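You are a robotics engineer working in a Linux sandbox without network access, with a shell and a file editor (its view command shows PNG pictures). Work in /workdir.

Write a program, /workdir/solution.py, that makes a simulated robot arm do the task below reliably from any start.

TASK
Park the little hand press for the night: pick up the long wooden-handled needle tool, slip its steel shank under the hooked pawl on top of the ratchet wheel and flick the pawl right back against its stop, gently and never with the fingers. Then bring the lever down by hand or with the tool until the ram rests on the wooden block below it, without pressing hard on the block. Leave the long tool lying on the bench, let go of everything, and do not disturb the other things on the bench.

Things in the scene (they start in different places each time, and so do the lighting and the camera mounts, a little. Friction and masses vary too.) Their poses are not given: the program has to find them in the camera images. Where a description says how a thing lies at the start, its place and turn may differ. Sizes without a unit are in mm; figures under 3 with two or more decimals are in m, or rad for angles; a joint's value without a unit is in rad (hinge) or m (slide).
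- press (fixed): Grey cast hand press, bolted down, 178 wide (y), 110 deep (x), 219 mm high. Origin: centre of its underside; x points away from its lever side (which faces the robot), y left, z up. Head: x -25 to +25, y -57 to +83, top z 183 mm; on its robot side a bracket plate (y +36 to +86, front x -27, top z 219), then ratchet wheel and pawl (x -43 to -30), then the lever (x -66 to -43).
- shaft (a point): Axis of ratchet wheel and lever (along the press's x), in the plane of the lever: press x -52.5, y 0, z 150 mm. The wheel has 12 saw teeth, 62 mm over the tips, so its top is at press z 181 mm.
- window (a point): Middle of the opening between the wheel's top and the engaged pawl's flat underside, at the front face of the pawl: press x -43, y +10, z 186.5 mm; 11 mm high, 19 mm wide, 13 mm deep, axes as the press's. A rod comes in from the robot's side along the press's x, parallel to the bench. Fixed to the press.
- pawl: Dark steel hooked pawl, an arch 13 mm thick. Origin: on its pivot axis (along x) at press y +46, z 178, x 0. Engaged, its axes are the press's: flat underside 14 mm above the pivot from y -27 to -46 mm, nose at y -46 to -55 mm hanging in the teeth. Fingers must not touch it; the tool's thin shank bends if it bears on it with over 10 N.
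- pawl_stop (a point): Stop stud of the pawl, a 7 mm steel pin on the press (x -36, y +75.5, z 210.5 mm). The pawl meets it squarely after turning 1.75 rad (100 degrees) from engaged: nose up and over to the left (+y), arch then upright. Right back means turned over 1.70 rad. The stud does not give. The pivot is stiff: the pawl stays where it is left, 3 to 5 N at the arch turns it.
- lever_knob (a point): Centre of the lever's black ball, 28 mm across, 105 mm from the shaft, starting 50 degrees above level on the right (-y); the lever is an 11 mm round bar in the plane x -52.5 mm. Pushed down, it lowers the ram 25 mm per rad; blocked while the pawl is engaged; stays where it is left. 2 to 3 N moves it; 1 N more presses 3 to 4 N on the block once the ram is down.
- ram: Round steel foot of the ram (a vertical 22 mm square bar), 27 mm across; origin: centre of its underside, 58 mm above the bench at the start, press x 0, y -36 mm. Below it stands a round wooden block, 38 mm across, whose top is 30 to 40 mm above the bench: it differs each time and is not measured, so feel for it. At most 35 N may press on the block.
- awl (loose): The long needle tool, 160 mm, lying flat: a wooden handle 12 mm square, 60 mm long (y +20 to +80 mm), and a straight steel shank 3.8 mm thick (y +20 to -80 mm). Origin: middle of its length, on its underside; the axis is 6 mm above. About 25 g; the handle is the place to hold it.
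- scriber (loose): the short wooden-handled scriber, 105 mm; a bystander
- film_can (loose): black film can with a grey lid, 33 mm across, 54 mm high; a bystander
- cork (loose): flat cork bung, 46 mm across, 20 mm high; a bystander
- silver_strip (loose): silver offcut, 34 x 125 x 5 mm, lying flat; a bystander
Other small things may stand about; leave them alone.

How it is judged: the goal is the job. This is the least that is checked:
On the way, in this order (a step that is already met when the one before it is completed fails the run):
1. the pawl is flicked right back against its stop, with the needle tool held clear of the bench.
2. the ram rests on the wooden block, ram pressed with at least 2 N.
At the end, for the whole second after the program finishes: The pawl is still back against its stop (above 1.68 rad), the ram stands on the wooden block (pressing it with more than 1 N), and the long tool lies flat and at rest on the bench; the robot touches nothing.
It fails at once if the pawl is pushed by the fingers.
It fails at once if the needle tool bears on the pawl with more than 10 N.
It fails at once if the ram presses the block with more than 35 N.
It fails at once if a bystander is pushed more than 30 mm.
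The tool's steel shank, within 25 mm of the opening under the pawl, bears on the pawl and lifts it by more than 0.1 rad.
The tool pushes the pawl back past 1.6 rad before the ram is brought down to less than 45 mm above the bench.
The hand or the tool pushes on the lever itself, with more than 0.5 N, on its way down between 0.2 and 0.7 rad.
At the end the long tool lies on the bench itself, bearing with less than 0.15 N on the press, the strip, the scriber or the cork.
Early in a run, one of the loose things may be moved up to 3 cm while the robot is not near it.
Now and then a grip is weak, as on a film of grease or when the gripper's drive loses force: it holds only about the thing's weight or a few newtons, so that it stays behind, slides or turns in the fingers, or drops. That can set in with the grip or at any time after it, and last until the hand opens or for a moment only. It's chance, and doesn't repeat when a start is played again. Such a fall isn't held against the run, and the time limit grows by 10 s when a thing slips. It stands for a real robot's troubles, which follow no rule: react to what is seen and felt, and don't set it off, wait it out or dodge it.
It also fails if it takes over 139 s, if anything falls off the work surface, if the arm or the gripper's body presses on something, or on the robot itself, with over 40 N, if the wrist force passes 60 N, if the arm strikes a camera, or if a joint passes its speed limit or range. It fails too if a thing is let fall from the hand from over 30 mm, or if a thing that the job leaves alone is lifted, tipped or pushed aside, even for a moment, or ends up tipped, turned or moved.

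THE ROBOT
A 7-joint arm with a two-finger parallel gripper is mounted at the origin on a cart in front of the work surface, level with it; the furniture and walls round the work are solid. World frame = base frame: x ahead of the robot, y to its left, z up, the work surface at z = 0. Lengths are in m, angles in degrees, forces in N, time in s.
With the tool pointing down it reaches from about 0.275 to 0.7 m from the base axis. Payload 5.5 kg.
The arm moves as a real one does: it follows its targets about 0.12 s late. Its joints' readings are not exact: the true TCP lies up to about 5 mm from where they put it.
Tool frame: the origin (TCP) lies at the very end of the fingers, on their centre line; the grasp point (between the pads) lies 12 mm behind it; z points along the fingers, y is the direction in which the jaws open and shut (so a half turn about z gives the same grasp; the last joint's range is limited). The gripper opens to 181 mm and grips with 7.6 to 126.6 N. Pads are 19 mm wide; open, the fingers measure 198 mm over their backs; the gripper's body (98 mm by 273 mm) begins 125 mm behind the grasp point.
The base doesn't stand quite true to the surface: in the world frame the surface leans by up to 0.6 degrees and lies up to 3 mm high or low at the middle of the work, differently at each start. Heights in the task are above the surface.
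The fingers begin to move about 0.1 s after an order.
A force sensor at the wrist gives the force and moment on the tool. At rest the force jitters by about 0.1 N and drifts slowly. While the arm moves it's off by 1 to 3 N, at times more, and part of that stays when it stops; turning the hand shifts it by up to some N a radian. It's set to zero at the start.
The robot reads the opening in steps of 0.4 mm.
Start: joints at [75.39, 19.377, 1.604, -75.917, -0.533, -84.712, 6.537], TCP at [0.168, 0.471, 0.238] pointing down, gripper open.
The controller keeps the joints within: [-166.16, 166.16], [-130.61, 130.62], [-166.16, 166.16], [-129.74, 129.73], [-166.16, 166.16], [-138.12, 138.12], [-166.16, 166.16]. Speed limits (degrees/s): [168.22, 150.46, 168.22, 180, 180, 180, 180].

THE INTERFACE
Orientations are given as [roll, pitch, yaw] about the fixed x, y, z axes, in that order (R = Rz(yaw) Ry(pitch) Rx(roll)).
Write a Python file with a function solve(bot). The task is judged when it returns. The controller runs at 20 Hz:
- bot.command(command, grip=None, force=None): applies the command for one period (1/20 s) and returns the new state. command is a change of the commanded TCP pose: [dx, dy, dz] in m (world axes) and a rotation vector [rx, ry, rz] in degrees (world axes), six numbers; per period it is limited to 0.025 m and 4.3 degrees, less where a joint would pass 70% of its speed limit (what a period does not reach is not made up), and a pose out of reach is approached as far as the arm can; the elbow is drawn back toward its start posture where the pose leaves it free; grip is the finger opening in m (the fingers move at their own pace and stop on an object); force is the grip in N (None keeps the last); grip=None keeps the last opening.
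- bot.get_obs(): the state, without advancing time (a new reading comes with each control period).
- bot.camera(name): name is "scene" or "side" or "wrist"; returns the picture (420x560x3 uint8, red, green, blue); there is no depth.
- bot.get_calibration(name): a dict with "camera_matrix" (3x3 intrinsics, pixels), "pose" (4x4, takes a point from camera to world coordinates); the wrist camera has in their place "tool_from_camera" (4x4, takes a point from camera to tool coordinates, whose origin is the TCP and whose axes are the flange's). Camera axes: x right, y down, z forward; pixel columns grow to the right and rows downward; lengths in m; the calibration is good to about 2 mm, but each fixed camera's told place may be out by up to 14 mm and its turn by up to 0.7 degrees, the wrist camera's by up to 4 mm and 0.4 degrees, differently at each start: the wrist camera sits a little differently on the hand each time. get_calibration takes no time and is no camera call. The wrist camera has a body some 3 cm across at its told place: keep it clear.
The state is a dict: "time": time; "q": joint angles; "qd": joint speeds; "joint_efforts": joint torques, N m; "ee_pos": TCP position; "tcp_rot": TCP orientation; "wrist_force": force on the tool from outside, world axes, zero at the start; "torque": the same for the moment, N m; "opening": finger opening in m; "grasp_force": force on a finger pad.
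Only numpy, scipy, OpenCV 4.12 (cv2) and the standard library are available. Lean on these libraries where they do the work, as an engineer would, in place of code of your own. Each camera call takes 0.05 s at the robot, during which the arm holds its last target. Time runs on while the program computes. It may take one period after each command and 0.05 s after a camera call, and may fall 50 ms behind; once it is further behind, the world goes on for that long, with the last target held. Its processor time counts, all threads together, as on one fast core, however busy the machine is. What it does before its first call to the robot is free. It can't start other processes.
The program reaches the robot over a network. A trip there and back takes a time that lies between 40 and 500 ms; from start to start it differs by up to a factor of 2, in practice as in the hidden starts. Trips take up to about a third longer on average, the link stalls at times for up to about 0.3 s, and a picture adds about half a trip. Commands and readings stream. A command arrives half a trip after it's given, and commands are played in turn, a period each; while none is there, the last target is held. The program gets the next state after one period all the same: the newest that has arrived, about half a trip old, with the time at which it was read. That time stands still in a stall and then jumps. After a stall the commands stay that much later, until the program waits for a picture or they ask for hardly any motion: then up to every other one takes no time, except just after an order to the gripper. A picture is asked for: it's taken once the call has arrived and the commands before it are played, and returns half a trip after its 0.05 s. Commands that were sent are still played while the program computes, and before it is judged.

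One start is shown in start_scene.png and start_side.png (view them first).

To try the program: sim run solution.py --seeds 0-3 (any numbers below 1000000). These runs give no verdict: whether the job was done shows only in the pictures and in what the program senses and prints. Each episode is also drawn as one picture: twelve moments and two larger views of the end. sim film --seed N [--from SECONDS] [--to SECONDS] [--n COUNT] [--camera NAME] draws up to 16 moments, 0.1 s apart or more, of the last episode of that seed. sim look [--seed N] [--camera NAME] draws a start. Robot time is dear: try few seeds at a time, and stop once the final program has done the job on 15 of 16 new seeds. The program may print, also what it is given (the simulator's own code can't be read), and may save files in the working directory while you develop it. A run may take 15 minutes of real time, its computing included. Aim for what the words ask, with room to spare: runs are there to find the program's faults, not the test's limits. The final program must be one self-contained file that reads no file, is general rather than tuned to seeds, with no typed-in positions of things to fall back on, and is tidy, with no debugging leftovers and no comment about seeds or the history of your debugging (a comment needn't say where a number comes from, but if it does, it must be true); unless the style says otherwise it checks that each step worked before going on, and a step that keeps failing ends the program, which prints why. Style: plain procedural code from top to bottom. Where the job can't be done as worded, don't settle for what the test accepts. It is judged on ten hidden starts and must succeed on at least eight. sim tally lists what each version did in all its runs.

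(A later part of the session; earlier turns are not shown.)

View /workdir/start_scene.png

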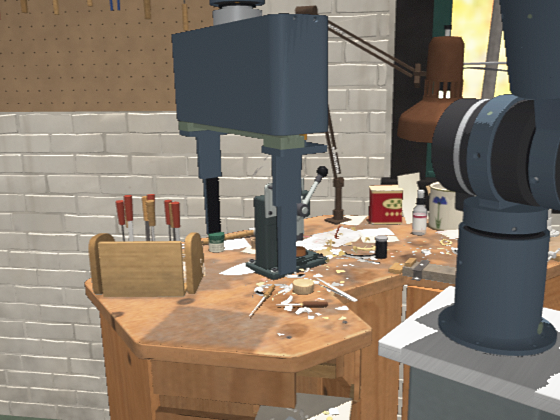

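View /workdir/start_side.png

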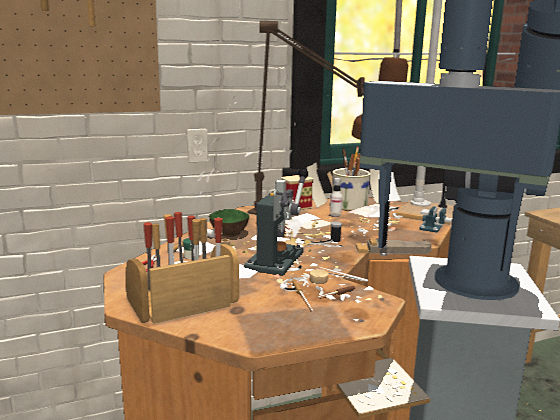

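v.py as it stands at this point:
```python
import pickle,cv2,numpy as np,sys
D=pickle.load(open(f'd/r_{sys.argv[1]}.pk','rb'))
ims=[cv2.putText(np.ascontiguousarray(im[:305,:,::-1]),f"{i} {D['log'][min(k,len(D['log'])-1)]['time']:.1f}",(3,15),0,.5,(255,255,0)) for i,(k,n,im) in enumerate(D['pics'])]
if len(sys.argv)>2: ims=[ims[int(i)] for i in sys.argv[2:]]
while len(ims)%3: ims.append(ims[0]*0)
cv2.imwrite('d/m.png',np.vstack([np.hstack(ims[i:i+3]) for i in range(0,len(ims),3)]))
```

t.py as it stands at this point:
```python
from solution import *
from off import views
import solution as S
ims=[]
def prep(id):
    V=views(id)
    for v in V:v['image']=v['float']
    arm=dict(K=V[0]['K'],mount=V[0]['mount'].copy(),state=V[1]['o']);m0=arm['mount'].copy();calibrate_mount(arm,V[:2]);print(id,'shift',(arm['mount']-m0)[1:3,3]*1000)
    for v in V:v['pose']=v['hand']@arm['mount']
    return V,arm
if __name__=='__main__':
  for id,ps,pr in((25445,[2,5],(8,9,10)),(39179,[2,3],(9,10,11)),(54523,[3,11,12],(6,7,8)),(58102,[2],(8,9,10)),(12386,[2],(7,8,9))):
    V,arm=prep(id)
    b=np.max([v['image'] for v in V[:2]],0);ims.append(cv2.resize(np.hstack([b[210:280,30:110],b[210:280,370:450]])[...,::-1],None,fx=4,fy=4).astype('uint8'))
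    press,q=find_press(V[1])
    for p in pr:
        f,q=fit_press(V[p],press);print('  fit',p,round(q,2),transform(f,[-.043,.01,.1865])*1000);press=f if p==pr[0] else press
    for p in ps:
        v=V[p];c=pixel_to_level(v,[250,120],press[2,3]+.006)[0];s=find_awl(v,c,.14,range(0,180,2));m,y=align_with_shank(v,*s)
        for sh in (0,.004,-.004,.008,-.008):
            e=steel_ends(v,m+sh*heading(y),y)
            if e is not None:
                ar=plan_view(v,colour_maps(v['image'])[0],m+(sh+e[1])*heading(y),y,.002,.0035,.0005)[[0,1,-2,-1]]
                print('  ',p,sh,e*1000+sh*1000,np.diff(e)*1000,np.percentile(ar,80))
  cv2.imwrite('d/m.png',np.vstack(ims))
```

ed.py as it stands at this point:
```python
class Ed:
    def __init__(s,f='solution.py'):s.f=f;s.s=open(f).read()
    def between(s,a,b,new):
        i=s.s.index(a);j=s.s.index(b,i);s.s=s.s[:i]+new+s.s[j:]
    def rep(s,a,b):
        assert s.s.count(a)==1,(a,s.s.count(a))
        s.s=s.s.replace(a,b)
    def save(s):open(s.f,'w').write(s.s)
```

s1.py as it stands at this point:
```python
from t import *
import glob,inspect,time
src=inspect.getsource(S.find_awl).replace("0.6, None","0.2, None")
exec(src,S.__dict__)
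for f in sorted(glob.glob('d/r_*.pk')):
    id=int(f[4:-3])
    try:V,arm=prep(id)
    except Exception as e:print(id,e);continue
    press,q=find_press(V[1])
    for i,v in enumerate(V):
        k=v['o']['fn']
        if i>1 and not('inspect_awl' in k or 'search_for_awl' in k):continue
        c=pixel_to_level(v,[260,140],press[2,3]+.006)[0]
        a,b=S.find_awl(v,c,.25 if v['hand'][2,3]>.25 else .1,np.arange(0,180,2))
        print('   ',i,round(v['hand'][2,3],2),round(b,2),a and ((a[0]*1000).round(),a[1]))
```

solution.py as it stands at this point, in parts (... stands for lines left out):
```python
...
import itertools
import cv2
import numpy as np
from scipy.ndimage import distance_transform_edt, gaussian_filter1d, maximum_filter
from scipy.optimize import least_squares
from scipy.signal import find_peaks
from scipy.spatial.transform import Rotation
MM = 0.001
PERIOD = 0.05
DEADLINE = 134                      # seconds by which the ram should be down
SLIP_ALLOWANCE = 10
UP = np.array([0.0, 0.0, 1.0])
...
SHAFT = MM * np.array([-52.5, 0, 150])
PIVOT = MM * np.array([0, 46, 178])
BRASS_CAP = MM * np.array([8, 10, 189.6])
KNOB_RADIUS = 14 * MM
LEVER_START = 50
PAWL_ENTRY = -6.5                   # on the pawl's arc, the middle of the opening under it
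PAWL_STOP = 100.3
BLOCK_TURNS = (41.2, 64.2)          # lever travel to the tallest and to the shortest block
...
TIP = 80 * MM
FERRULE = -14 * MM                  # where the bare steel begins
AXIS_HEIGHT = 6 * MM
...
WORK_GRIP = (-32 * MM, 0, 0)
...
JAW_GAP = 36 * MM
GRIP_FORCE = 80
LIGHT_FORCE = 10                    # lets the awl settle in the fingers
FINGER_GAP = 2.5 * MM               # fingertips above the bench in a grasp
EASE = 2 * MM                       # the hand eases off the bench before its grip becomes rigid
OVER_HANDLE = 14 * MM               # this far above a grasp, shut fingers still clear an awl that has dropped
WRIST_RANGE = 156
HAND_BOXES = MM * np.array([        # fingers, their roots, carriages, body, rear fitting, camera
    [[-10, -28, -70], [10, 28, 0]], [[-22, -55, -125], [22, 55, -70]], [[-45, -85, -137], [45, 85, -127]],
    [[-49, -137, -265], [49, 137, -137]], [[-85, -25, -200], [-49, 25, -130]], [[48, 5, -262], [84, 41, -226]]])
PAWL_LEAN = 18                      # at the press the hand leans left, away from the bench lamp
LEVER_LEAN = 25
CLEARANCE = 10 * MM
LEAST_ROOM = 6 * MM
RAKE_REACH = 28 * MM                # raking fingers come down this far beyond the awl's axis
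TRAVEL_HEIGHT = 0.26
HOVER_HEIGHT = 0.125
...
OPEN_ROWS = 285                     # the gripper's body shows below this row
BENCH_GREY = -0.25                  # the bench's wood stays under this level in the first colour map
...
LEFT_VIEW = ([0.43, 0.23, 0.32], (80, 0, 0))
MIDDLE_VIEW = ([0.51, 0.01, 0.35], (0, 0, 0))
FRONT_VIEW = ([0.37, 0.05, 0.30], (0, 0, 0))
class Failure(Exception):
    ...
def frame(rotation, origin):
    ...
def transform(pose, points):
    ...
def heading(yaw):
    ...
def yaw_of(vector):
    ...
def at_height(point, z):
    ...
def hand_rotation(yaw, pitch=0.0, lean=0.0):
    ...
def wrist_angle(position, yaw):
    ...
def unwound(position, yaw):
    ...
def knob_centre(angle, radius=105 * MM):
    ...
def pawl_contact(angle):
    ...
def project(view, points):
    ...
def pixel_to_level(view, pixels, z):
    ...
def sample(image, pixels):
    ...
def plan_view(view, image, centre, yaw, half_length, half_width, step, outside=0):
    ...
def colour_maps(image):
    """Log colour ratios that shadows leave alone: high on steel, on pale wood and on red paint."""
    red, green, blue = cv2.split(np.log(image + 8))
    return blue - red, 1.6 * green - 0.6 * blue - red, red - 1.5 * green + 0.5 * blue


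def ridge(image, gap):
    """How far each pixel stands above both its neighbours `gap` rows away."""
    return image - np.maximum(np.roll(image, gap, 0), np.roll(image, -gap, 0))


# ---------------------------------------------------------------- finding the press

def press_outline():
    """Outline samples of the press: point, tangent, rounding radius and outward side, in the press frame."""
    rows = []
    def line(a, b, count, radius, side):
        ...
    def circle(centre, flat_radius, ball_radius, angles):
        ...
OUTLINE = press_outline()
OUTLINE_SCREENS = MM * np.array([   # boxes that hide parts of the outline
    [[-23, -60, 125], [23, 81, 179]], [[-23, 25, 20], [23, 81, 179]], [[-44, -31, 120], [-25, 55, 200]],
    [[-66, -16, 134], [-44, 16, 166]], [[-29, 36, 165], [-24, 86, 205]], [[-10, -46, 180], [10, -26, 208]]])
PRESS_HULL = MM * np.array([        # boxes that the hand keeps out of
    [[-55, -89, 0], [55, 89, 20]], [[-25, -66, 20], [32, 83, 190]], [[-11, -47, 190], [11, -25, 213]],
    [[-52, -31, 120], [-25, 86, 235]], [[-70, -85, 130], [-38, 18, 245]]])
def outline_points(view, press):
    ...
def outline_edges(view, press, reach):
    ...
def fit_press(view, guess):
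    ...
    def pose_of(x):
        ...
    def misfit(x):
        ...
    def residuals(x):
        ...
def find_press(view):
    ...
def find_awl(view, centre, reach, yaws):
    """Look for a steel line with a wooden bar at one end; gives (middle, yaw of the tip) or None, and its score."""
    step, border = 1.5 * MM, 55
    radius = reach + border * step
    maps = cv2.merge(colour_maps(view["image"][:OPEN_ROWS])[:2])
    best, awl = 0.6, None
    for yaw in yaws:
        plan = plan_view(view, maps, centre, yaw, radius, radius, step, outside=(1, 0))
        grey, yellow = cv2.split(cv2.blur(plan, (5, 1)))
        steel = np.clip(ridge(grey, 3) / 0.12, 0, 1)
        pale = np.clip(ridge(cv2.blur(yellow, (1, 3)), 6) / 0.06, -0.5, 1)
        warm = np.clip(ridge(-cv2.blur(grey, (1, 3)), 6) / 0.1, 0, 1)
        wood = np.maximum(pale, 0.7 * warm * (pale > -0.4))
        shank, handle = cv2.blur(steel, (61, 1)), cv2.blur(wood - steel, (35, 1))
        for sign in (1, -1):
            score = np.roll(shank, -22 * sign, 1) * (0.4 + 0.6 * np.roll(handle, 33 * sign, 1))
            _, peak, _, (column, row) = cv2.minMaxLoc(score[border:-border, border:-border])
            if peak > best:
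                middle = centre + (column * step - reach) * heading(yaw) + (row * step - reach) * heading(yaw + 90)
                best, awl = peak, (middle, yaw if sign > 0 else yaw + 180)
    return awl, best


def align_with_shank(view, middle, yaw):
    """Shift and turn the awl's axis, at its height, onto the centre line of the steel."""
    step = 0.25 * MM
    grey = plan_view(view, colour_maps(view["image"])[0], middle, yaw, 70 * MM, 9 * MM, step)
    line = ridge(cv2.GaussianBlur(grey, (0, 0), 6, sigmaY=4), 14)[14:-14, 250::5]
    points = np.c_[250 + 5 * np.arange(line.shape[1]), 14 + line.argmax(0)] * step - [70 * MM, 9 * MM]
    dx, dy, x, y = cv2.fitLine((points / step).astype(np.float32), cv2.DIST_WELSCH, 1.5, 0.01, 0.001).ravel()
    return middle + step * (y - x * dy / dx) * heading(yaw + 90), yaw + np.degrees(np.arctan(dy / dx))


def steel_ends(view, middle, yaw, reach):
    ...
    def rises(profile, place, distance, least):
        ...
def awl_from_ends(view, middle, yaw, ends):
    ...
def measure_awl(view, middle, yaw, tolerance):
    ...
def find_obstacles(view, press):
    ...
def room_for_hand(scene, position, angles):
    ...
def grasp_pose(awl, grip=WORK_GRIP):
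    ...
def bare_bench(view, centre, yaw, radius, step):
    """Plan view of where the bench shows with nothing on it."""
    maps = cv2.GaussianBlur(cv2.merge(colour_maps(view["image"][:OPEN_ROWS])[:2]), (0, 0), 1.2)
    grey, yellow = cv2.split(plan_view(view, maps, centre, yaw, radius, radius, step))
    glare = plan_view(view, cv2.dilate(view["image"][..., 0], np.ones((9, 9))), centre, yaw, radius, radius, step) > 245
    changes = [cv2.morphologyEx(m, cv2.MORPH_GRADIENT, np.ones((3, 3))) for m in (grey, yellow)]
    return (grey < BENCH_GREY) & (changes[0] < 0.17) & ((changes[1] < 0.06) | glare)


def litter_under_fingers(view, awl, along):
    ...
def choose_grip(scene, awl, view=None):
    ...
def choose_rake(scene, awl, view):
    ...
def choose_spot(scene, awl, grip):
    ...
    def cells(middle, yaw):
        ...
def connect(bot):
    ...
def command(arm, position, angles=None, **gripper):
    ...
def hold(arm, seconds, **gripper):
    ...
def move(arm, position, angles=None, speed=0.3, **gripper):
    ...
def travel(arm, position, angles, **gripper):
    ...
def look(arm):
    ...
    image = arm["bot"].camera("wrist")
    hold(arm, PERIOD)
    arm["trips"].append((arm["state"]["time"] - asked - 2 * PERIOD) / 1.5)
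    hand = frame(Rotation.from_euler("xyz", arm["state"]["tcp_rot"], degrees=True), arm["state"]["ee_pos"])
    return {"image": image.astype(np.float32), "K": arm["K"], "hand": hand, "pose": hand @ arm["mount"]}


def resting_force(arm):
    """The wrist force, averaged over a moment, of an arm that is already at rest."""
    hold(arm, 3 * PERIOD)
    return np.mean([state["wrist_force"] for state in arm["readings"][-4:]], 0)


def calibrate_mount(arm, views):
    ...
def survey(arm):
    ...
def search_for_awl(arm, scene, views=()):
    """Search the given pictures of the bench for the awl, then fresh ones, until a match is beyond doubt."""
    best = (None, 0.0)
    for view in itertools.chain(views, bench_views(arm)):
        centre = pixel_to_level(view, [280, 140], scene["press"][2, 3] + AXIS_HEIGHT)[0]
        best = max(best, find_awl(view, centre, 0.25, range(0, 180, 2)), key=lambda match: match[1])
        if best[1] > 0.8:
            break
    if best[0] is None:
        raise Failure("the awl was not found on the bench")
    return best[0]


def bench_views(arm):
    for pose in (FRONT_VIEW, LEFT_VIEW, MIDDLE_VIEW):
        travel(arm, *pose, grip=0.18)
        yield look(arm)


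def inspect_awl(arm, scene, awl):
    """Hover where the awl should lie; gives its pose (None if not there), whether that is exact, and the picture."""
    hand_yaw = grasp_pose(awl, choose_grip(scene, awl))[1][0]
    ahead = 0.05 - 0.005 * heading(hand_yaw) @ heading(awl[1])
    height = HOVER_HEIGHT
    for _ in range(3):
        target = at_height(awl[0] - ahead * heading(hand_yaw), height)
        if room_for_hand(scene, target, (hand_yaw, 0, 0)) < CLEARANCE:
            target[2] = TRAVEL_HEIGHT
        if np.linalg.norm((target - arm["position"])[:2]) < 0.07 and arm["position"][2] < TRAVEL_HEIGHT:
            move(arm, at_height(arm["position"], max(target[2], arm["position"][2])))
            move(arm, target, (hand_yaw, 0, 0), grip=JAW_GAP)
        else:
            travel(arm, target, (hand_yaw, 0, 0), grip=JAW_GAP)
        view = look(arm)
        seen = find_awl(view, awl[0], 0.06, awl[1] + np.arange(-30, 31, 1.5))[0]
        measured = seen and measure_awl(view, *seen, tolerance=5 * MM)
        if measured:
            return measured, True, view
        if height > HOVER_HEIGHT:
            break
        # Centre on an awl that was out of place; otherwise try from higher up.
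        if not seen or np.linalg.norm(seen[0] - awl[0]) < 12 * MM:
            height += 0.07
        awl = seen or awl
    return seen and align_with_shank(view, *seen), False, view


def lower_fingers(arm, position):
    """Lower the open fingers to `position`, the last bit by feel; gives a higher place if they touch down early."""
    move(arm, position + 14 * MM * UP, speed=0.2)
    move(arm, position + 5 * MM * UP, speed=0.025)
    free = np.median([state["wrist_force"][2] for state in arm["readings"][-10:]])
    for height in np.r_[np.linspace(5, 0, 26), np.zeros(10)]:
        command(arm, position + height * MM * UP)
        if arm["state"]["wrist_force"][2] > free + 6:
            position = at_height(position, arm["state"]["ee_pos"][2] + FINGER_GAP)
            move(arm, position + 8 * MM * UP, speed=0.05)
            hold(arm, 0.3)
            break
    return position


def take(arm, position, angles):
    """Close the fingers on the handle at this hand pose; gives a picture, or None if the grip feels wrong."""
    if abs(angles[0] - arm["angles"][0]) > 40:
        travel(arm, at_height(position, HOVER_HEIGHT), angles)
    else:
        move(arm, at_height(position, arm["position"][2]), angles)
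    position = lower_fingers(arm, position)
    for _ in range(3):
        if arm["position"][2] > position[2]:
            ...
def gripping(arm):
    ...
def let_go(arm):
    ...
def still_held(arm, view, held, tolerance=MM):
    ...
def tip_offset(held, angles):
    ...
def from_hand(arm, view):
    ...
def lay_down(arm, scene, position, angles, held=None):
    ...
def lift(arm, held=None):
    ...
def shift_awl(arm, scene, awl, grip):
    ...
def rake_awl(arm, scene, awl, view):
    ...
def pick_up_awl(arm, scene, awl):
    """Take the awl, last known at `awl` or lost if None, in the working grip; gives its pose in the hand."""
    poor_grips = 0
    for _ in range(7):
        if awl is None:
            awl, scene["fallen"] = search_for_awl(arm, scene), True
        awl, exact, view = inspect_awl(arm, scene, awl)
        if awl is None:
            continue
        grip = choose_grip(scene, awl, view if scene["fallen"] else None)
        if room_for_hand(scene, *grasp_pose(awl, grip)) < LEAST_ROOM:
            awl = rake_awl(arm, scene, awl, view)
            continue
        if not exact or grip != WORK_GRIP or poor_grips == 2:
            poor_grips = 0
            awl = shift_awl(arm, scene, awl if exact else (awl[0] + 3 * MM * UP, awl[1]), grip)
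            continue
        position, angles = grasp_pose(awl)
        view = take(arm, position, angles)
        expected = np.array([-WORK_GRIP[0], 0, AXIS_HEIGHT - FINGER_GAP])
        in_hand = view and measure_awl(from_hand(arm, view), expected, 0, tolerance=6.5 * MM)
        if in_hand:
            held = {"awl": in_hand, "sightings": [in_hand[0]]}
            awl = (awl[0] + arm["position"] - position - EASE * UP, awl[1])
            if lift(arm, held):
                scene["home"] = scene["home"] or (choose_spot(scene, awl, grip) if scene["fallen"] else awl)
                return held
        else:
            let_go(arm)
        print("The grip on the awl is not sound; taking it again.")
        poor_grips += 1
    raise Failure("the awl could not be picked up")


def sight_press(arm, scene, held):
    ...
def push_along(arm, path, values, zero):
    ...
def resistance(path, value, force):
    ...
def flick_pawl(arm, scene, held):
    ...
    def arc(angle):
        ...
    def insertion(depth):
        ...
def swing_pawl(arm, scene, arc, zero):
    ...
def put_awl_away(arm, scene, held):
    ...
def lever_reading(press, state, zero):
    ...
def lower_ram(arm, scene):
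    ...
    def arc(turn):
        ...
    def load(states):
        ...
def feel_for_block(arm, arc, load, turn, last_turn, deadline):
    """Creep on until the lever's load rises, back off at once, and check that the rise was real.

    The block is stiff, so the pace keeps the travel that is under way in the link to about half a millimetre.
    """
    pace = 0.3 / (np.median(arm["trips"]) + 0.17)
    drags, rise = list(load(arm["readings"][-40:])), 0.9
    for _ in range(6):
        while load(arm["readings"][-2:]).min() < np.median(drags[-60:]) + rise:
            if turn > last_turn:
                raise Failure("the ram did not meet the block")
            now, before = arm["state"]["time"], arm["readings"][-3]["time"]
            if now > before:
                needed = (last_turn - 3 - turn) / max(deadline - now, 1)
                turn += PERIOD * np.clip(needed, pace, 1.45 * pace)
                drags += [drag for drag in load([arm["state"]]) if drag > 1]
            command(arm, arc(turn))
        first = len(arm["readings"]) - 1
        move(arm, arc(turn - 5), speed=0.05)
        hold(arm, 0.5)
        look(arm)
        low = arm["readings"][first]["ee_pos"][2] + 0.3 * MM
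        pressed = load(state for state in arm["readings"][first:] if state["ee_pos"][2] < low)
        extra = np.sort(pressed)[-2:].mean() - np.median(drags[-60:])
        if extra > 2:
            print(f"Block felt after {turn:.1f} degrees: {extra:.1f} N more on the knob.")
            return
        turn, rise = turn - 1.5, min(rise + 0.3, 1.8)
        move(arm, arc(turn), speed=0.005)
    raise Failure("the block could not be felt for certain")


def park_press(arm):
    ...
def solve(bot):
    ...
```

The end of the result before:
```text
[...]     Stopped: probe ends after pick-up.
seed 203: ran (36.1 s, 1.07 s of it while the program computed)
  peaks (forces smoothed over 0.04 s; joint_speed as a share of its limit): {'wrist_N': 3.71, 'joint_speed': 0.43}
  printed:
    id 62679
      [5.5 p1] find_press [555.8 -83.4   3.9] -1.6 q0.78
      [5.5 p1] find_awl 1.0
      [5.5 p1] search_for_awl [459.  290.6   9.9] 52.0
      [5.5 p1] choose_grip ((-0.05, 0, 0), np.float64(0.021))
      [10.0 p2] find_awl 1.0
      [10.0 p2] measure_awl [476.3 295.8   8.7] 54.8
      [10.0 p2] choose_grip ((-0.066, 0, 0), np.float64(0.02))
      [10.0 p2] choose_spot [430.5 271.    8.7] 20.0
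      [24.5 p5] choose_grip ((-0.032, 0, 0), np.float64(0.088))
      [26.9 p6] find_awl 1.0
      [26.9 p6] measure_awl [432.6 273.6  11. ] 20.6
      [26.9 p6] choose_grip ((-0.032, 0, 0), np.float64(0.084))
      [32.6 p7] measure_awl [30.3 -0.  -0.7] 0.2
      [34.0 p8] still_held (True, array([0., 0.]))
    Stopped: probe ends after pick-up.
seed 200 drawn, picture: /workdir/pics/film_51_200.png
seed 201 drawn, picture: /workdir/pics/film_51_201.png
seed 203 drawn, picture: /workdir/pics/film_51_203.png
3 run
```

```bash
cd /workdir && python3 v.py 42261 0 2 3 4 5; cp d/m.png d/m1.png; python3 v.py 79497 0 1 2 3 4 5; grep -h "measure_awl \[[23][0-9]\.[0-9] " d/runs.txt | awk '{print $(NF-1)}' | tr '\n' ' '
```

View /workdir/d/m1.png

View /workdir/d/m.png

```text
2.5] 4.5] 5.5] ] ] 4.8] 2.7] 2.7] ] 1.7] 3.2] 2.5] 3.5] 3.2] ] 3.5] ] -0.7]
```

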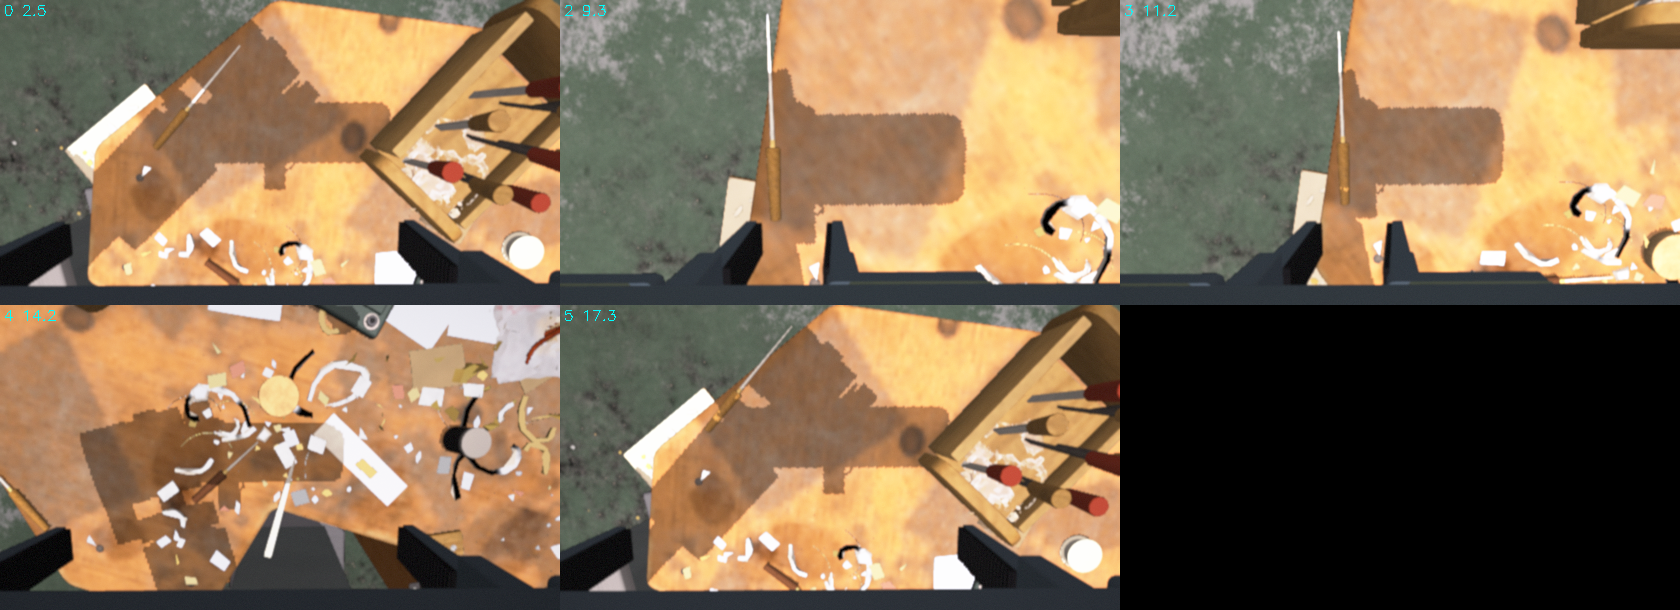

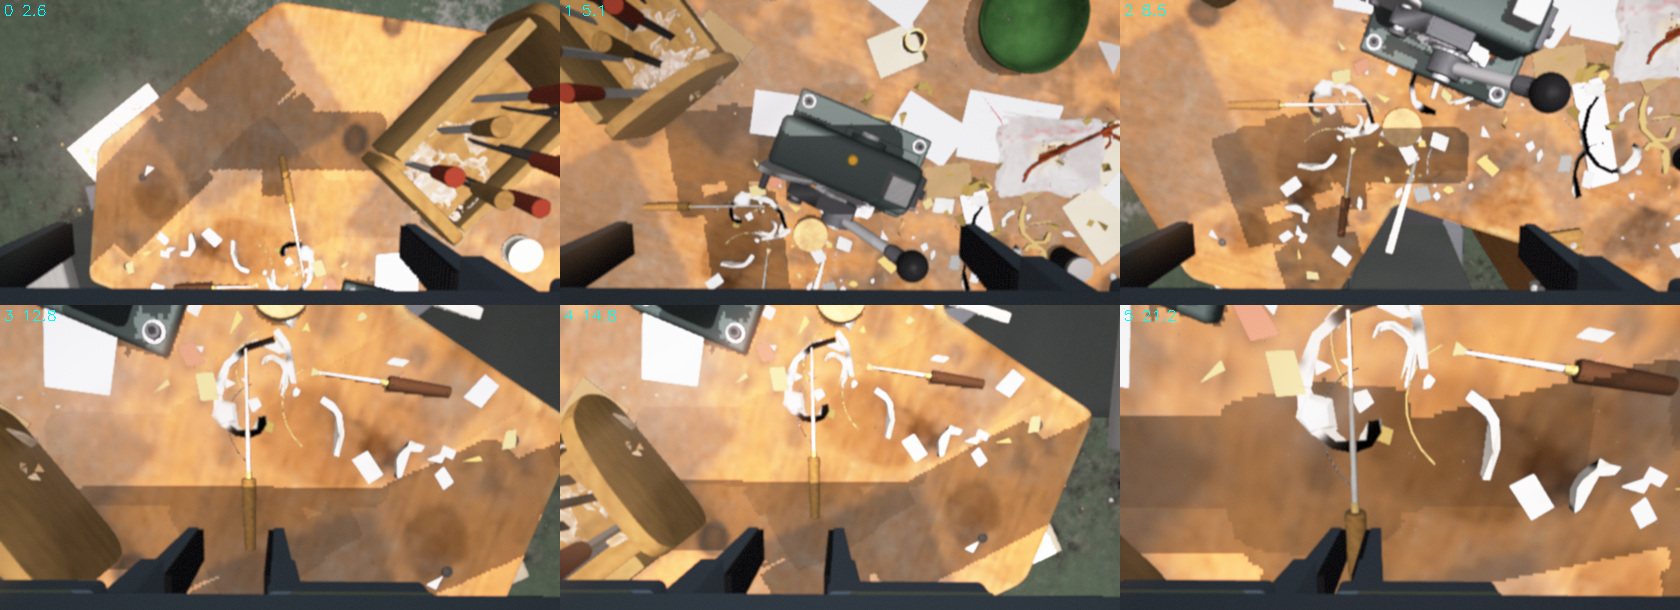

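```bash
cd /workdir && cat > s4.py <<'E'
from t import *
import glob,pickle,os
for f in sorted(glob.glob('d/r_*.pk'),key=os.path.getmtime):
    id=int(f[4:-3])
    try:V,arm=prep(id)
    except Exception as e:continue
    L=pickle.load(open(f,'rb'))['log']
    for k,v in enumerate(V):
        if 'take' in v['o']['fn']:
            i=[j for j,o in enumerate(L) if o is v['o'] or o['time']==v['o']['time']][0]
            fz=np.array([o['wrist_force'][2] for o in L[i-50:i+4]]);fz-=np.median(fz[:10])
            m=measure_awl(from_hand(arm,v),np.array([.032,0,.0035]),0,.012)
            print('   ',k,m and (m[0]*1000).round(1),'fz max',fz.max().round(1),'end',fz[-4].round(1),'open',round(v['o']['opening']*1000,1))
E
python3 s4.py | grep -v shift
```

```bash
cd /workdir && sed -i "s/if 'take' in v\['o'\]\['fn'\]:/if any(o['time']==v['o']['time'] for o in L) and 'take' in sum([o['fn'] for o in L if v['o']['time']-1.2<o['time']<=v['o']['time']],[]):/" s4.py; python3 s4.py | grep -v shift; python3 -c "
import pickle;L=pickle.load(open('d/r_62679.pk','rb'))['log']
for o in L:
  if 30.3<o['time']<33:print(round(o['time'],2),o['fn'][:4],round(o['cp'][2]*1000,1),round(o['ee_pos'][2]*1000,1),round(o['opening']*1000,1),round(o['grasp_force']),o['wrist_force'].round(1))"
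```

```text
    3 None fz max 13.9 end -0.8 open 10.7
    6 [32.2  0.3  3. ] fz max 1.2 end -1.2 open 11.0
    7 [33.8 -0.2  5.5] fz max 1.8 end -1.1 open 11.0
    3 [25.  -0.2  7.9] fz max 2.5 end -0.7 open 10.7
    6 [33.  -0.3  3.5] fz max 1.5 end -0.8 open 11.0
    3 None fz max 18.2 end 7.8 open 10.7
    6 [32.4 -0.1  2.7] fz max 0.9 end -1.1 open 11.0
    3 [31.6  0.4  2. ] fz max 0.3 end -0.1 open 10.7
    4 [32.2 -0.1  2. ] fz max 0.7 end 0.1 open 12.1
    5 [32.1 -0.1  1.7] fz max 17.3 end -0.5 open 10.7
    3 [32.2  0.   3.2] fz max 14.3 end -0.2 open 11.0
    3 [33.7 -0.5  3.5] fz max 5.6 end -0.3 open 11.0
    4 [32.2  0.   3.2] fz max 0.3 end -0.4 open 11.0
    3 [31.5 -0.2  3.5] fz max 17.0 end -0.5 open 11.0
    5 [31.9  0.   2. ] fz max 13.1 end -0.3 open 11.0
    3 None fz max 3.6 end -0.4 open 11.0
    7 [30.3 -0.  -0.7] fz max 0.3 end -0.1 open 10.3
    5 [37.7 -0.2 12.9] fz max 3.2 end -0.5 open 10.7
    9 [33.5 -0.4  3. ] fz max 4.0 end -0.2 open 11.0
30.34 ['command', 'command', 'lower_fingers', 'take'] 7.5 9.2 35.9 0 [-0.2  2.5 -0.1]
30.41 ['command', 'command', 'lower_fingers', 'take'] 7.5 8.9 35.9 0 [-0.5  2.6 -0.1]
30.46 ['command', 'command', 'lower_fingers', 'take'] 7.5 8.7 35.9 0 [-0.5  2.5 -0.1]
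30.51 ['command', 'command', 'lower_fingers', 'take'] 7.5 8.5 35.9 0 [-0.7  2.4 -0.2]
30.56 ['command', 'command', 'lower_fingers', 'take'] 7.5 8.3 35.9 0 [-0.5  2.7 -0.1]
30.61 ['command', 'command', 'hold', 'take'] 7.5 8.1 35.9 0 [-0.5  2.5 -0.2]
30.67 ['command', 'command', 'hold', 'take'] 7.5 7.9 35.9 0 [-0.6  2.7 -0.1]
30.72 ['command', 'command', 'hold', 'take'] 7.5 7.9 35.9 0 [-0.6  2.6 -0.2]
30.77 ['command', 'command', 'hold', 'take'] 7.5 7.9 35.9 0 [-0.7  2.6 -0.2]
30.79 ['command', 'command', 'hold', 'take'] 7.5 7.8 35.9 0 [-0.6  2.7 -0. ]
30.84 ['command', 'command', 'hold', 'take'] 7.5 7.8 35.9 0 [-0.5  2.5 -0.1]
30.89 ['command', 'command', 'hold', 'take'] 7.5 7.8 35.9 0 [-0.6  2.6 -0.1]
30.96 ['command', 'command', 'hold', 'take'] 7.5 7.8 35.9 0 [-0.7  2.6 -0. ]
31.01 ['command', 'command', 'move', 'take'] 7.6 7.8 35.9 0 [-0.5  2.6 -0. ]
31.04 ['command', 'command', 'move', 'take'] 8.0 7.8 35.9 0 [-0.7  2.7 -0. ]
31.05 ['command', 'command', 'move', 'take'] 8.5 7.8 35.9 0 [-0.6  2.7 -0.1]
31.1 ['command', 'command', 'move', 'take'] 9.1 7.8 35.9 0 [-0.5  2.6 -0.1]
31.15 ['command', 'command', 'move', 'take'] 9.4 7.8 29.8 0 [-0.5  2.7  0.1]
31.24 ['command', 'command', 'move', 'take'] 9.5 7.8 12.4 0 [-0.5  2.5  0. ]
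31.29 ['command', 'command', 'hold', 'take'] 9.5 7.8 11.7 10 [-0.6  2.6 -0.1]
31.36 ['command', 'command', 'hold', 'take'] 9.5 7.8 11.7 10 [-0.6  2.7 -0.1]
31.41 ['command', 'command', 'hold', 'take'] 9.5 7.8 11.7 10 [-0.6  2.7 -0.1]
31.46 ['command', 'command', 'hold', 'look'] 9.5 7.8 11.7 10 [-0.5  2.7 -0.1]
31.51 ['command', 'command', 'hold', 'look'] 9.5 7.8 11.7 10 [-0.5  2.7 -0.1]
31.56 ['command', 'command', 'hold', 'look'] 9.5 7.8 11.7 10 [-0.6  2.7 -0.1]
31.61 ['command', 'command', 'hold', 'look'] 9.5 7.8 11.7 10 [-0.7  2.8 -0.1]
31.66 ['command', 'command', 'hold', 'look'] 9.5 7.8 11.7 10 [-0.5  2.7  0. ]
31.71 ['command', 'command', 'hold', 'look'] 9.5 7.8 11.7 10 [-0.7  2.8 -0.3]
31.76 ['command', 'command', 'hold', 'look'] 9.5 7.9 11.7 10 [-0.6  2.5 -0. ]
32.58 ['command', 'command', 'hold', 'look'] 9.5 9.3 10.3 80 [-0.6  2.5 -0.2]
32.63 ['command', 'command', 'move', 'lift'] 10.0 9.3 10.3 80 [-0.5  2.5 -0.4]
32.67 ['command', 'command', 'move', 'lift'] 11.8 9.4 10.3 80 [-1.   2.5 -0.6]
32.72 ['command', 'command', 'move', 'lift'] 14.8 9.5 10.3 80 [-0.4  2.3  0. ]
32.77 ['command', 'command', 'move', 'lift'] 18.3 9.7 10.3 80 [-0.4  2.7 -0. ]
32.83 ['command', 'command', 'move', 'lift'] 21.3 9.8 10.3 80 [-0.2  2.7 -0.1]
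32.88 ['command', 'command', 'move', 'lift'] 23.1 9.8 10.3 80 [-0.3  2.6 -0.2]
32.9 ['command', 'command', 'move', 'lift'] 23.5 9.8 10.3 80 [-0.3  2.5 -0.1]
32.92 ['command', 'command', 'hold', 'look'] 23.5 9.8 10.3 80 [-0.4  2.4 -0.2]
32.98 ['command', 'command', 'hold', 'look'] 23.5 9.8 10.3 80 [-0.4  2.5 -0.3]
```

```bash
cd /workdir && python3 -c "
import pickle,numpy as np
for id in (61987,33628):
  L=pickle.load(open(f'd/r_{id}.pk','rb'))['log'];f=np.array([o['wrist_force'][2] for o in L[:450]]);i=f.argmax()
  for o in L[i-10:i+8]:print(round(o['time'],2),o['fn'][2:4],round(o['cp'][2]*1000,1),round(o['ee_pos'][2]*1000,2),round(o['opening']*1000,1),round(o['grasp_force']),o['wrist_force'].round(1))
  print()"
```

```text
13.96 ['move', 'take'] 5.9 4.81 35.9 0 [-0.6 -3.5 -0.1]
14.01 ['move', 'take'] 6.5 4.74 29.8 0 [-0.5 -3.4  0. ]
14.07 ['move', 'take'] 6.8 4.67 19.2 0 [-0.5 -3.5 -0.1]
14.12 ['move', 'take'] 6.9 4.63 11.7 10 [-0.5 -3.3  1.5]
14.16 ['hold', 'take'] 6.9 4.63 11.7 10 [-1.5 -3.4  5. ]
14.21 ['hold', 'take'] 6.9 4.6 11.7 10 [-2.9 -3.7  8.3]
14.27 ['hold', 'take'] 6.9 4.6 11.7 10 [-3.1 -3.9 10.7]
14.32 ['hold', 'look'] 6.9 4.58 11.7 10 [-4.1 -4.  13.4]
14.36 ['hold', 'look'] 6.9 4.58 11.7 10 [-4.6 -3.9 15.1]
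14.41 ['hold', 'look'] 6.9 4.58 11.7 10 [-4.4 -3.8 15.1]
14.47 ['hold', 'look'] 6.9 4.56 11.7 10 [-4.5 -3.9 17. ]
14.53 ['hold', 'look'] 6.9 4.62 11.7 10 [-0.8 -4.   2.7]
14.56 ['hold', 'look'] 6.9 4.73 11.4 78 [ 0.6 -4.3 -0.7]
14.61 ['hold', 'look'] 6.9 4.89 11.0 80 [-0.7 -3.7 -0.4]
15.28 ['hold', 'look'] 6.9 7.33 11.0 80 [-0.8 -3.3 -0.5]
15.36 ['move', 'lift'] 7.4 7.34 11.0 80 [-0.7 -3.4 -0.5]
15.4 ['move', 'lift'] 9.1 7.36 11.0 80 [-0.8 -3.4 -0.5]
15.43 ['move', 'lift'] 12.2 7.35 11.0 80 [-0.7 -3.5 -0.5]

19.24 ['hold', 'take'] 1.9 4.63 35.9 0 [-0.3  2.1  0.1]
19.27 ['hold', 'take'] 1.9 4.64 35.9 0 [-0.3  2.1  0. ]
19.3 ['move', 'take'] 2.0 4.66 35.9 0 [-0.3  2.1  0. ]
19.35 ['move', 'take'] 2.4 4.68 35.9 0 [-0.3  2.1  0. ]
19.43 ['move', 'take'] 2.9 4.71 35.9 0 [-0.4  1.9 -0. ]
19.48 ['move', 'take'] 3.5 4.73 32.3 0 [-0.4  1.9 -0. ]
19.54 ['move', 'take'] 3.9 4.59 22.4 0 [-0.5  1.8  0.3]
19.59 ['move', 'take'] 3.9 4.28 12.4 0 [-1.2  1.5  0.4]
19.64 ['hold', 'take'] 3.9 4.01 11.7 10 [-1.6  3.4 16.4]
19.66 ['hold', 'take'] 3.9 3.95 11.7 10 [-1.   3.5 15.4]
19.69 ['hold', 'take'] 3.9 3.87 11.7 10 [-0.9  3.7 17.3]
19.74 ['hold', 'look'] 3.9 3.82 11.7 10 [-0.4  3.6 15.9]
19.85 ['hold', 'look'] 3.9 3.86 11.7 10 [ 0.8  4.  12.8]
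19.9 ['hold', 'look'] 3.9 3.86 11.7 10 [ 0.9  3.7 11.6]
19.94 ['hold', 'look'] 3.9 3.87 11.7 10 [ 0.9  3.8 10.7]
19.99 ['hold', 'look'] 3.9 3.89 11.7 10 [1.  3.6 9.9]
20.04 ['hold', 'look'] 3.9 3.89 11.7 10 [0.9 3.5 9.1]
20.08 ['hold', 'look'] 3.9 3.89 11.7 10 [1.  3.5 8.8]
```

```bash
cd /workdir && cp solution.py d/sol_v48.py && cat > e3.py <<'E'
from ed import Ed
e=Ed()
e.between("def lower_fingers(","def take(",'''def lower_fingers(arm, position):
    """Touch the bench with the open fingers near `position`, then rise to the true height of a grasp there."""
    move(arm, position + 14 * MM * UP, speed=0.2)
    move(arm, position + 3 * MM * UP, speed=0.025)
    step = PERIOD * 1.2 * MM / link_delay(arm)
    while True:
        forces = [state["wrist_force"][2] for state in arm["readings"][-16:]]
        if forces[-1] > np.median(forces) + 3.5:
            break
        if arm["position"][2] < position[2] - 14 * MM:
            raise Failure("the bench was not felt beside the awl")
        command(arm, arm["position"] - step * UP * link_alive(arm))
    position = at_height(position, arm["state"]["ee_pos"][2] + FINGER_GAP)
    command(arm, position)
    hold(arm, 0.2)
    return position


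''')
e.rep('''def resting_force(arm):''','''def link_delay(arm):
    """Seconds from the start of a contact until an order given in answer to it takes effect."""
    return np.median(arm["trips"]) + 0.17


def link_alive(arm):
    """False during a stall, when the readings' time stands still."""
    return arm["state"]["time"] > arm["readings"][-3]["time"]


def resting_force(arm):''')
e.rep('''pace = 0.3 / (np.median(arm["trips"]) + 0.17)''','''pace = 0.3 / link_delay(arm)''')
e.rep('''            now, before = arm["state"]["time"], arm["readings"][-3]["time"]
            if now > before:
                needed = (last_turn - 3 - turn) / max(deadline - now, 1)
''','''            if link_alive(arm):
                needed = (last_turn - 3 - turn) / max(deadline - arm["state"]["time"], 1)
''')
# steel over the floor
e.rep('''    """Log colour ratios that shadows leave alone: high on steel, on pale wood and on red paint."""
    red, green, blue = cv2.split(np.log(image + 8))
    return blue - red, 1.6 * green - 0.6 * blue - red, red - 1.5 * green + 0.5 * blue
''','''    """Log colour ratios that shadows leave alone, high on steel, on pale wood and on red paint; then brightness."""
    red, green, blue = cv2.split(np.log(image + 8))
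    return blue - red, 1.6 * green - 0.6 * blue - red, red - 1.5 * green + 0.5 * blue, red
''')
e.rep('''np.roll(image, -gap, 0))
''','''np.roll(image, -gap, 0))


def steel_ridge(grey, light, gap):
    """How much like a steel line each pixel is: greyer than the bench, or brighter than the floor beyond its edge."""
    on_bench = grey - ridge(grey, gap) < BENCH_GREY
    return np.maximum(ridge(grey, gap), np.where(on_bench, -np.inf, 0.3 * ridge(light, gap)))
''')
e.rep("cv2.merge(colour_maps(view[\"image\"][:OPEN_ROWS])[:2])\n    best","cv2.merge(colour_maps(view[\"image\"][:OPEN_ROWS]))\n    best")
e.rep("outside=(1, 0))","outside=(1, 0, 0, 6))")
e.rep('''        grey, yellow = cv2.split(cv2.blur(plan, (5, 1)))
        steel = np.clip(ridge(grey, 3) / 0.12, 0, 1)''','''        grey, yellow, _, light = cv2.split(cv2.blur(plan, (5, 1)))
        steel = np.clip(steel_ridge(grey, light, 3) / 0.12, 0, 1)''')
e.rep('''    grey = plan_view(view, colour_maps(view["image"])[0], middle, yaw, 70 * MM, 9 * MM, step)
    line = ridge(cv2.GaussianBlur(grey, (0, 0), 6, sigmaY=4), 14)[14:-14, 250::5]''','''    plan = plan_view(view, cv2.merge(colour_maps(view["image"])), middle, yaw, 70 * MM, 9 * MM, step)
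    grey, _, _, light = cv2.split(cv2.GaussianBlur(plan, (0, 0), 6, sigmaY=4))
    line = steel_ridge(grey, light, 14)[14:-14, 250::5]''')
e.save()
E
python3 e3.py; cat > s1.py <<'E'
from t import *
import glob,inspect,time,pickle,sys
sys.path.insert(0,'d');import sol_v48 as O
for M in (S,O):exec(inspect.getsource(M.find_awl).replace("0.6, None","0.2, None"),M.__dict__)
for f in sorted(glob.glob('d/r_*.pk')):
    id=int(f[4:-3])
    try:V,arm=prep(id)
    except Exception as e:print(id,e);continue
    press,q=find_press(V[1]);L=pickle.load(open(f,'rb'))['log']
    for i,v in enumerate(V):
        k=sum([o['fn'] for o in L if v['o']['time']-1.3<o['time']<=v['o']['time']],[])
        if i>1 and not('inspect_awl' in k or 'bench_views' in k):continue
        c=pixel_to_level(v,[260,140],press[2,3]+.006)[0];out=[]
        for M in (O,S):
            t=time.time();a,b=M.find_awl(v,c,.25 if v['hand'][2,3]>.25 else .1,np.arange(0,180,2));t=time.time()-t
            a=a and M.align_with_shank(v,*a)
            out.append(f"{b:.2f} {a and (a[0][:2]*1000).round(1)} {a and a[1]:.1f} t{t:.2f}" if a else 'none')
        print('   ',i,round(v['hand'][2,3],2),' | '.join(out))
E
python3 s1.py
```

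```text
12386 shift [-2.03   1.864]
    0 0.32 1.00 [427.  175.6] 349.3 t0.43 | 1.00 [427.  175.6] 349.3 t0.64
    1 0.35 1.00 [444.2 182.6] 349.2 t0.45 | 1.00 [444.2 182.6] 349.2 t0.62
14331 shift [-0.0967  1.0894]
    0 0.32 1.00 [399.3 256.8] 162.0 t0.46 | 1.00 [399.3 256.8] 162.0 t0.59
    1 0.35 0.65 [395.8 259.6] 162.7 t0.42 | 0.65 [395.8 259.6] 162.7 t0.58
    9 0.12 1.00 [413.7 283.4] 162.3 t0.16 | 1.00 [413.7 283.4] 162.3 t0.23
14502 shift [-3.6421  1.7887]
    0 0.32 1.00 [476.1 238. ] 59.7 t0.42 | 1.00 [476.1 238. ] 59.7 t0.60
    1 0.35 1.00 [466.5 264.6] 59.7 t0.44 | 1.00 [466.5 264.6] 59.7 t0.56
    3 0.13 1.00 [438.3 279.9] 59.8 t0.20 | 1.00 [438.3 279.9] 59.8 t0.25
    10 0.13 1.00 [438.9 278.3] 60.6 t0.18 | 1.00 [438.9 278.3] 60.6 t0.24
23381 shift [-0.8521  3.7733]
    0 0.32 1.00 [489.6 217.7] 128.2 t0.40 | 1.00 [489.6 217.7] 128.2 t0.60
    1 0.35 1.00 [489.4 252.1] 128.8 t0.45 | 1.00 [489.4 252.1] 128.8 t0.66
    5 0.13 1.00 [421.1 266.5] 21.7 t0.16 | 1.00 [421.1 266.5] 21.7 t0.22
    12 0.13 1.00 [421.5 264.5] 20.6 t0.17 | 1.00 [421.5 264.5] 20.6 t0.26
24959 shift [-0.1664 -2.5248]
    0 0.32 0.70 [422.2 141.8] 270.5 t0.42 | 0.74 [422.  141.8] 272.3 t0.56
    1 0.35 1.00 [395.5 129.9] 270.7 t0.47 | 1.00 [395.5 129.9] 270.7 t0.67
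    9 0.13 1.00 [395.5 133.2] 271.5 t0.20 | 1.00 [395.5 133.2] 271.5 t0.25
    10 0.2 1.00 [395.5 133.6] 271.3 t0.19 | 1.00 [395.5 133.6] 271.3 t0.26
25131 shift [-0.2705 -1.6511]
    0 0.32 1.00 [432.3 177.4] 252.7 t0.50 | 1.00 [432.3 177.4] 252.7 t0.63
    1 0.35 1.00 [443.3 168.3] 252.8 t0.46 | 1.00 [443.3 168.3] 252.8 t0.67
25445 shift [2.6978 1.473 ]
    0 0.32 1.00 [470.7 160. ] 117.1 t0.46 | 1.00 [470.7 160. ] 117.1 t0.56
    1 0.33 0.97 [492.2 152.4] 117.1 t0.43 | 0.97 [492.2 152.4] 117.1 t0.59
    5 0.13 0.97 [446.4 272.2] 62.5 t0.15 | 0.97 [446.4 272.2] 62.5 t0.23
    13 0.13 0.97 [443.8 271.4] 61.4 t0.18 | 0.97 [443.8 271.4] 61.4 t0.29
33628 shift [-2.1032  0.3924]
    0 0.32 0.99 [471.4 306.9] 117.9 t0.43 | 0.99 [471.4 306.9] 117.9 t0.61
    1 0.35 0.32 [486.8 -27.8] 178.0 t0.44 | 0.36 [486.8 -27.7] 179.0 t0.57
    11 0.13 1.00 [460.3 296.3] 117.6 t0.18 | 1.00 [460.3 296.3] 117.6 t0.21
34384 shift [-0.7536  2.3237]
    0 0.32 1.00 [426.1 274.5] 328.7 t0.46 | 1.00 [426.1 274.5] 328.7 t0.57
    1 0.35 0.34 [411.8 267.9] 328.9 t0.39 | 0.34 [ 451.7 -119.8] 57.2 t0.56
    9 0.13 1.00 [396.4 286.7] 329.0 t0.15 | 1.00 [396.4 286.7] 329.0 t0.27
39179 shift [-1.2075  0.2355]
    0 0.32 1.00 [517.  319.8] 173.0 t0.37 | 1.00 [517.  319.8] 173.0 t0.48
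    1 0.33 0.36 [437.  95.] 174.7 t0.35 | 0.36 [437.  95.] 174.7 t0.50
    3 0.2 0.86 [536.9 334.5] 173.0 t0.15 | 0.86 [536.9 334.5] 173.0 t0.22
    6 0.13 1.00 [408.9 269.3] 40.3 t0.17 | 1.00 [408.9 269.3] 40.3 t0.24
    14 0.13 1.00 [410.3 269.6] 39.9 t0.15 | 1.00 [410.3 269.6] 39.9 t0.25
42261 shift [1.0352 0.155 ]
    0 0.32 1.00 [371.5 327. ] 38.4 t0.40 | 1.00 [371.5 327. ] 38.4 t0.55
    1 0.35 0.36 [401.2  57.3] 131.7 t0.38 | 0.39 [620.5  24.8] 61.6 t0.51
    3 0.2 0.42 [363.8 355.5] 39.6 t0.16 | 0.92 [363.9 355.4] 39.2 t0.24
47293 shift [0.4598 1.321 ]
    0 0.32 1.00 [396.3 241.9] 290.0 t0.39 | 1.00 [396.3 241.9] 290.0 t0.54
    1 0.35 0.76 [373.7 217. ] 290.0 t0.39 | 0.76 [373.7 217. ] 290.0 t0.54
    3 0.13 1.00 [370.8 234. ] 289.8 t0.16 | 1.00 [370.8 234. ] 289.8 t0.22
54523 shift [-0.0899  3.1641]
    0 0.32 1.00 [387.2 257.8] 295.8 t0.38 | 1.00 [387.2 257.8] 295.8 t0.52
    1 0.35 0.56 [446.4 158.2] 112.5 t0.36 | 0.54 [446.4 158.2] 112.5 t0.51
58102 shift [-0.8763  2.4772]
    0 0.32 1.00 [506.  174.7] 301.8 t0.37 | 1.00 [506.  174.7] 301.8 t0.53
    1 0.35 1.00 [505.9 165.7] 301.4 t0.36 | 1.00 [505.9 165.7] 301.4 t0.52
    5 0.13 1.00 [449.2 232.9] 320.1 t0.16 | 1.00 [449.2 232.9] 320.1 t0.20
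    12 0.13 1.00 [451.8 231.7] 320.0 t0.16 | 1.00 [451.8 231.7] 320.0 t0.20
61987 shift [ 0.2649 -1.7309]
    0 0.32 1.00 [412.9 166.8] 257.2 t0.39 | 1.00 [412.9 166.8] 257.2 t0.55
    1 0.35 0.80 [388.7 158.9] 257.5 t0.44 | 0.83 [388.7 158.9] 257.5 t0.60
    9 0.13 0.87 [394.8 170.5] 258.0 t0.19 | 0.87 [394.8 170.5] 258.0 t0.27
62451 shift [0.2448 2.7821]
    0 0.32 0.81 [508.8 358.4] 177.7 t0.40 | 0.81 [508.8 358.4] 177.7 t0.53
    1 0.35 0.29 [473.8  17.4] 315.7 t0.38 | 0.29 [473.2  16.8] 317.0 t0.56
62679 shift [-0.6911 -3.2434]
    0 0.32 1.00 [460.6 291.9] 53.6 t0.42 | 1.00 [460.6 291.9] 53.6 t0.58
    1 0.35 0.81 [478.1 293.2] 54.6 t0.42 | 0.81 [478.1 293.2] 54.6 t0.58
    6 0.13 1.00 [428.8 272.2] 20.6 t0.20 | 1.00 [428.8 272.2] 20.6 t0.22
79211 shift [3.6625 3.5403]
    0 0.32 1.00 [361.4 212.5] 203.2 t0.39 | 1.00 [361.4 212.5] 203.2 t0.56
    1 0.35 0.32 [431.1  65.6] 138.6 t0.46 | 0.33 [430.2  66.9] 139.0 t0.64
    15 0.13 1.00 [424.7 210. ] 338.2 t0.20 | 1.00 [424.7 210. ] 338.2 t0.29
79497 shift [-0.0136 -0.4697]
    0 0.32 0.78 [460.5 169.3] 271.5 t0.45 | 0.79 [460.5 169.3] 270.9 t0.56
    1 0.35 0.75 [456.6 170.1] 272.3 t0.40 | 0.77 [456.6 170.2] 271.8 t0.64
    4 0.2 0.94 [448.3 151.9] 270.5 t0.20 | 0.94 [448.3 151.9] 270.5 t0.27
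    8 0.13 1.00 [436.6 291.1] 19.5 t0.22 | 1.00 [436.6 291.1] 19.5 t0.25
86845 shift [-0.8363 -0.2337]
    0 0.32 1.00 [391.5 297.1] 172.7 t0.46 | 1.00 [391.5 297.1] 172.7 t0.61
    1 0.35 0.35 [410.8 270.9] 173.9 t0.43 | 0.37 [410.8 271.2] 174.2 t0.60
    4 0.12 1.00 [379.3 275.9] 172.7 t0.19 | 1.00 [379.3 275.9] 172.7 t0.27
95729 shift [-0.1515  2.3231]
    0 0.32 1.00 [383.1 235.8] 53.0 t0.41 | 1.00 [383.1 235.8] 53.0 t0.59
    1 0.35 1.00 [406.6 231.6] 53.7 t0.41 | 1.00 [406.6 231.6] 53.7 t0.60
    9 0.13 0.99 [406.1 227.9] 53.6 t0.20 | 0.99 [406.1 227.9] 53.6 t0.26
```

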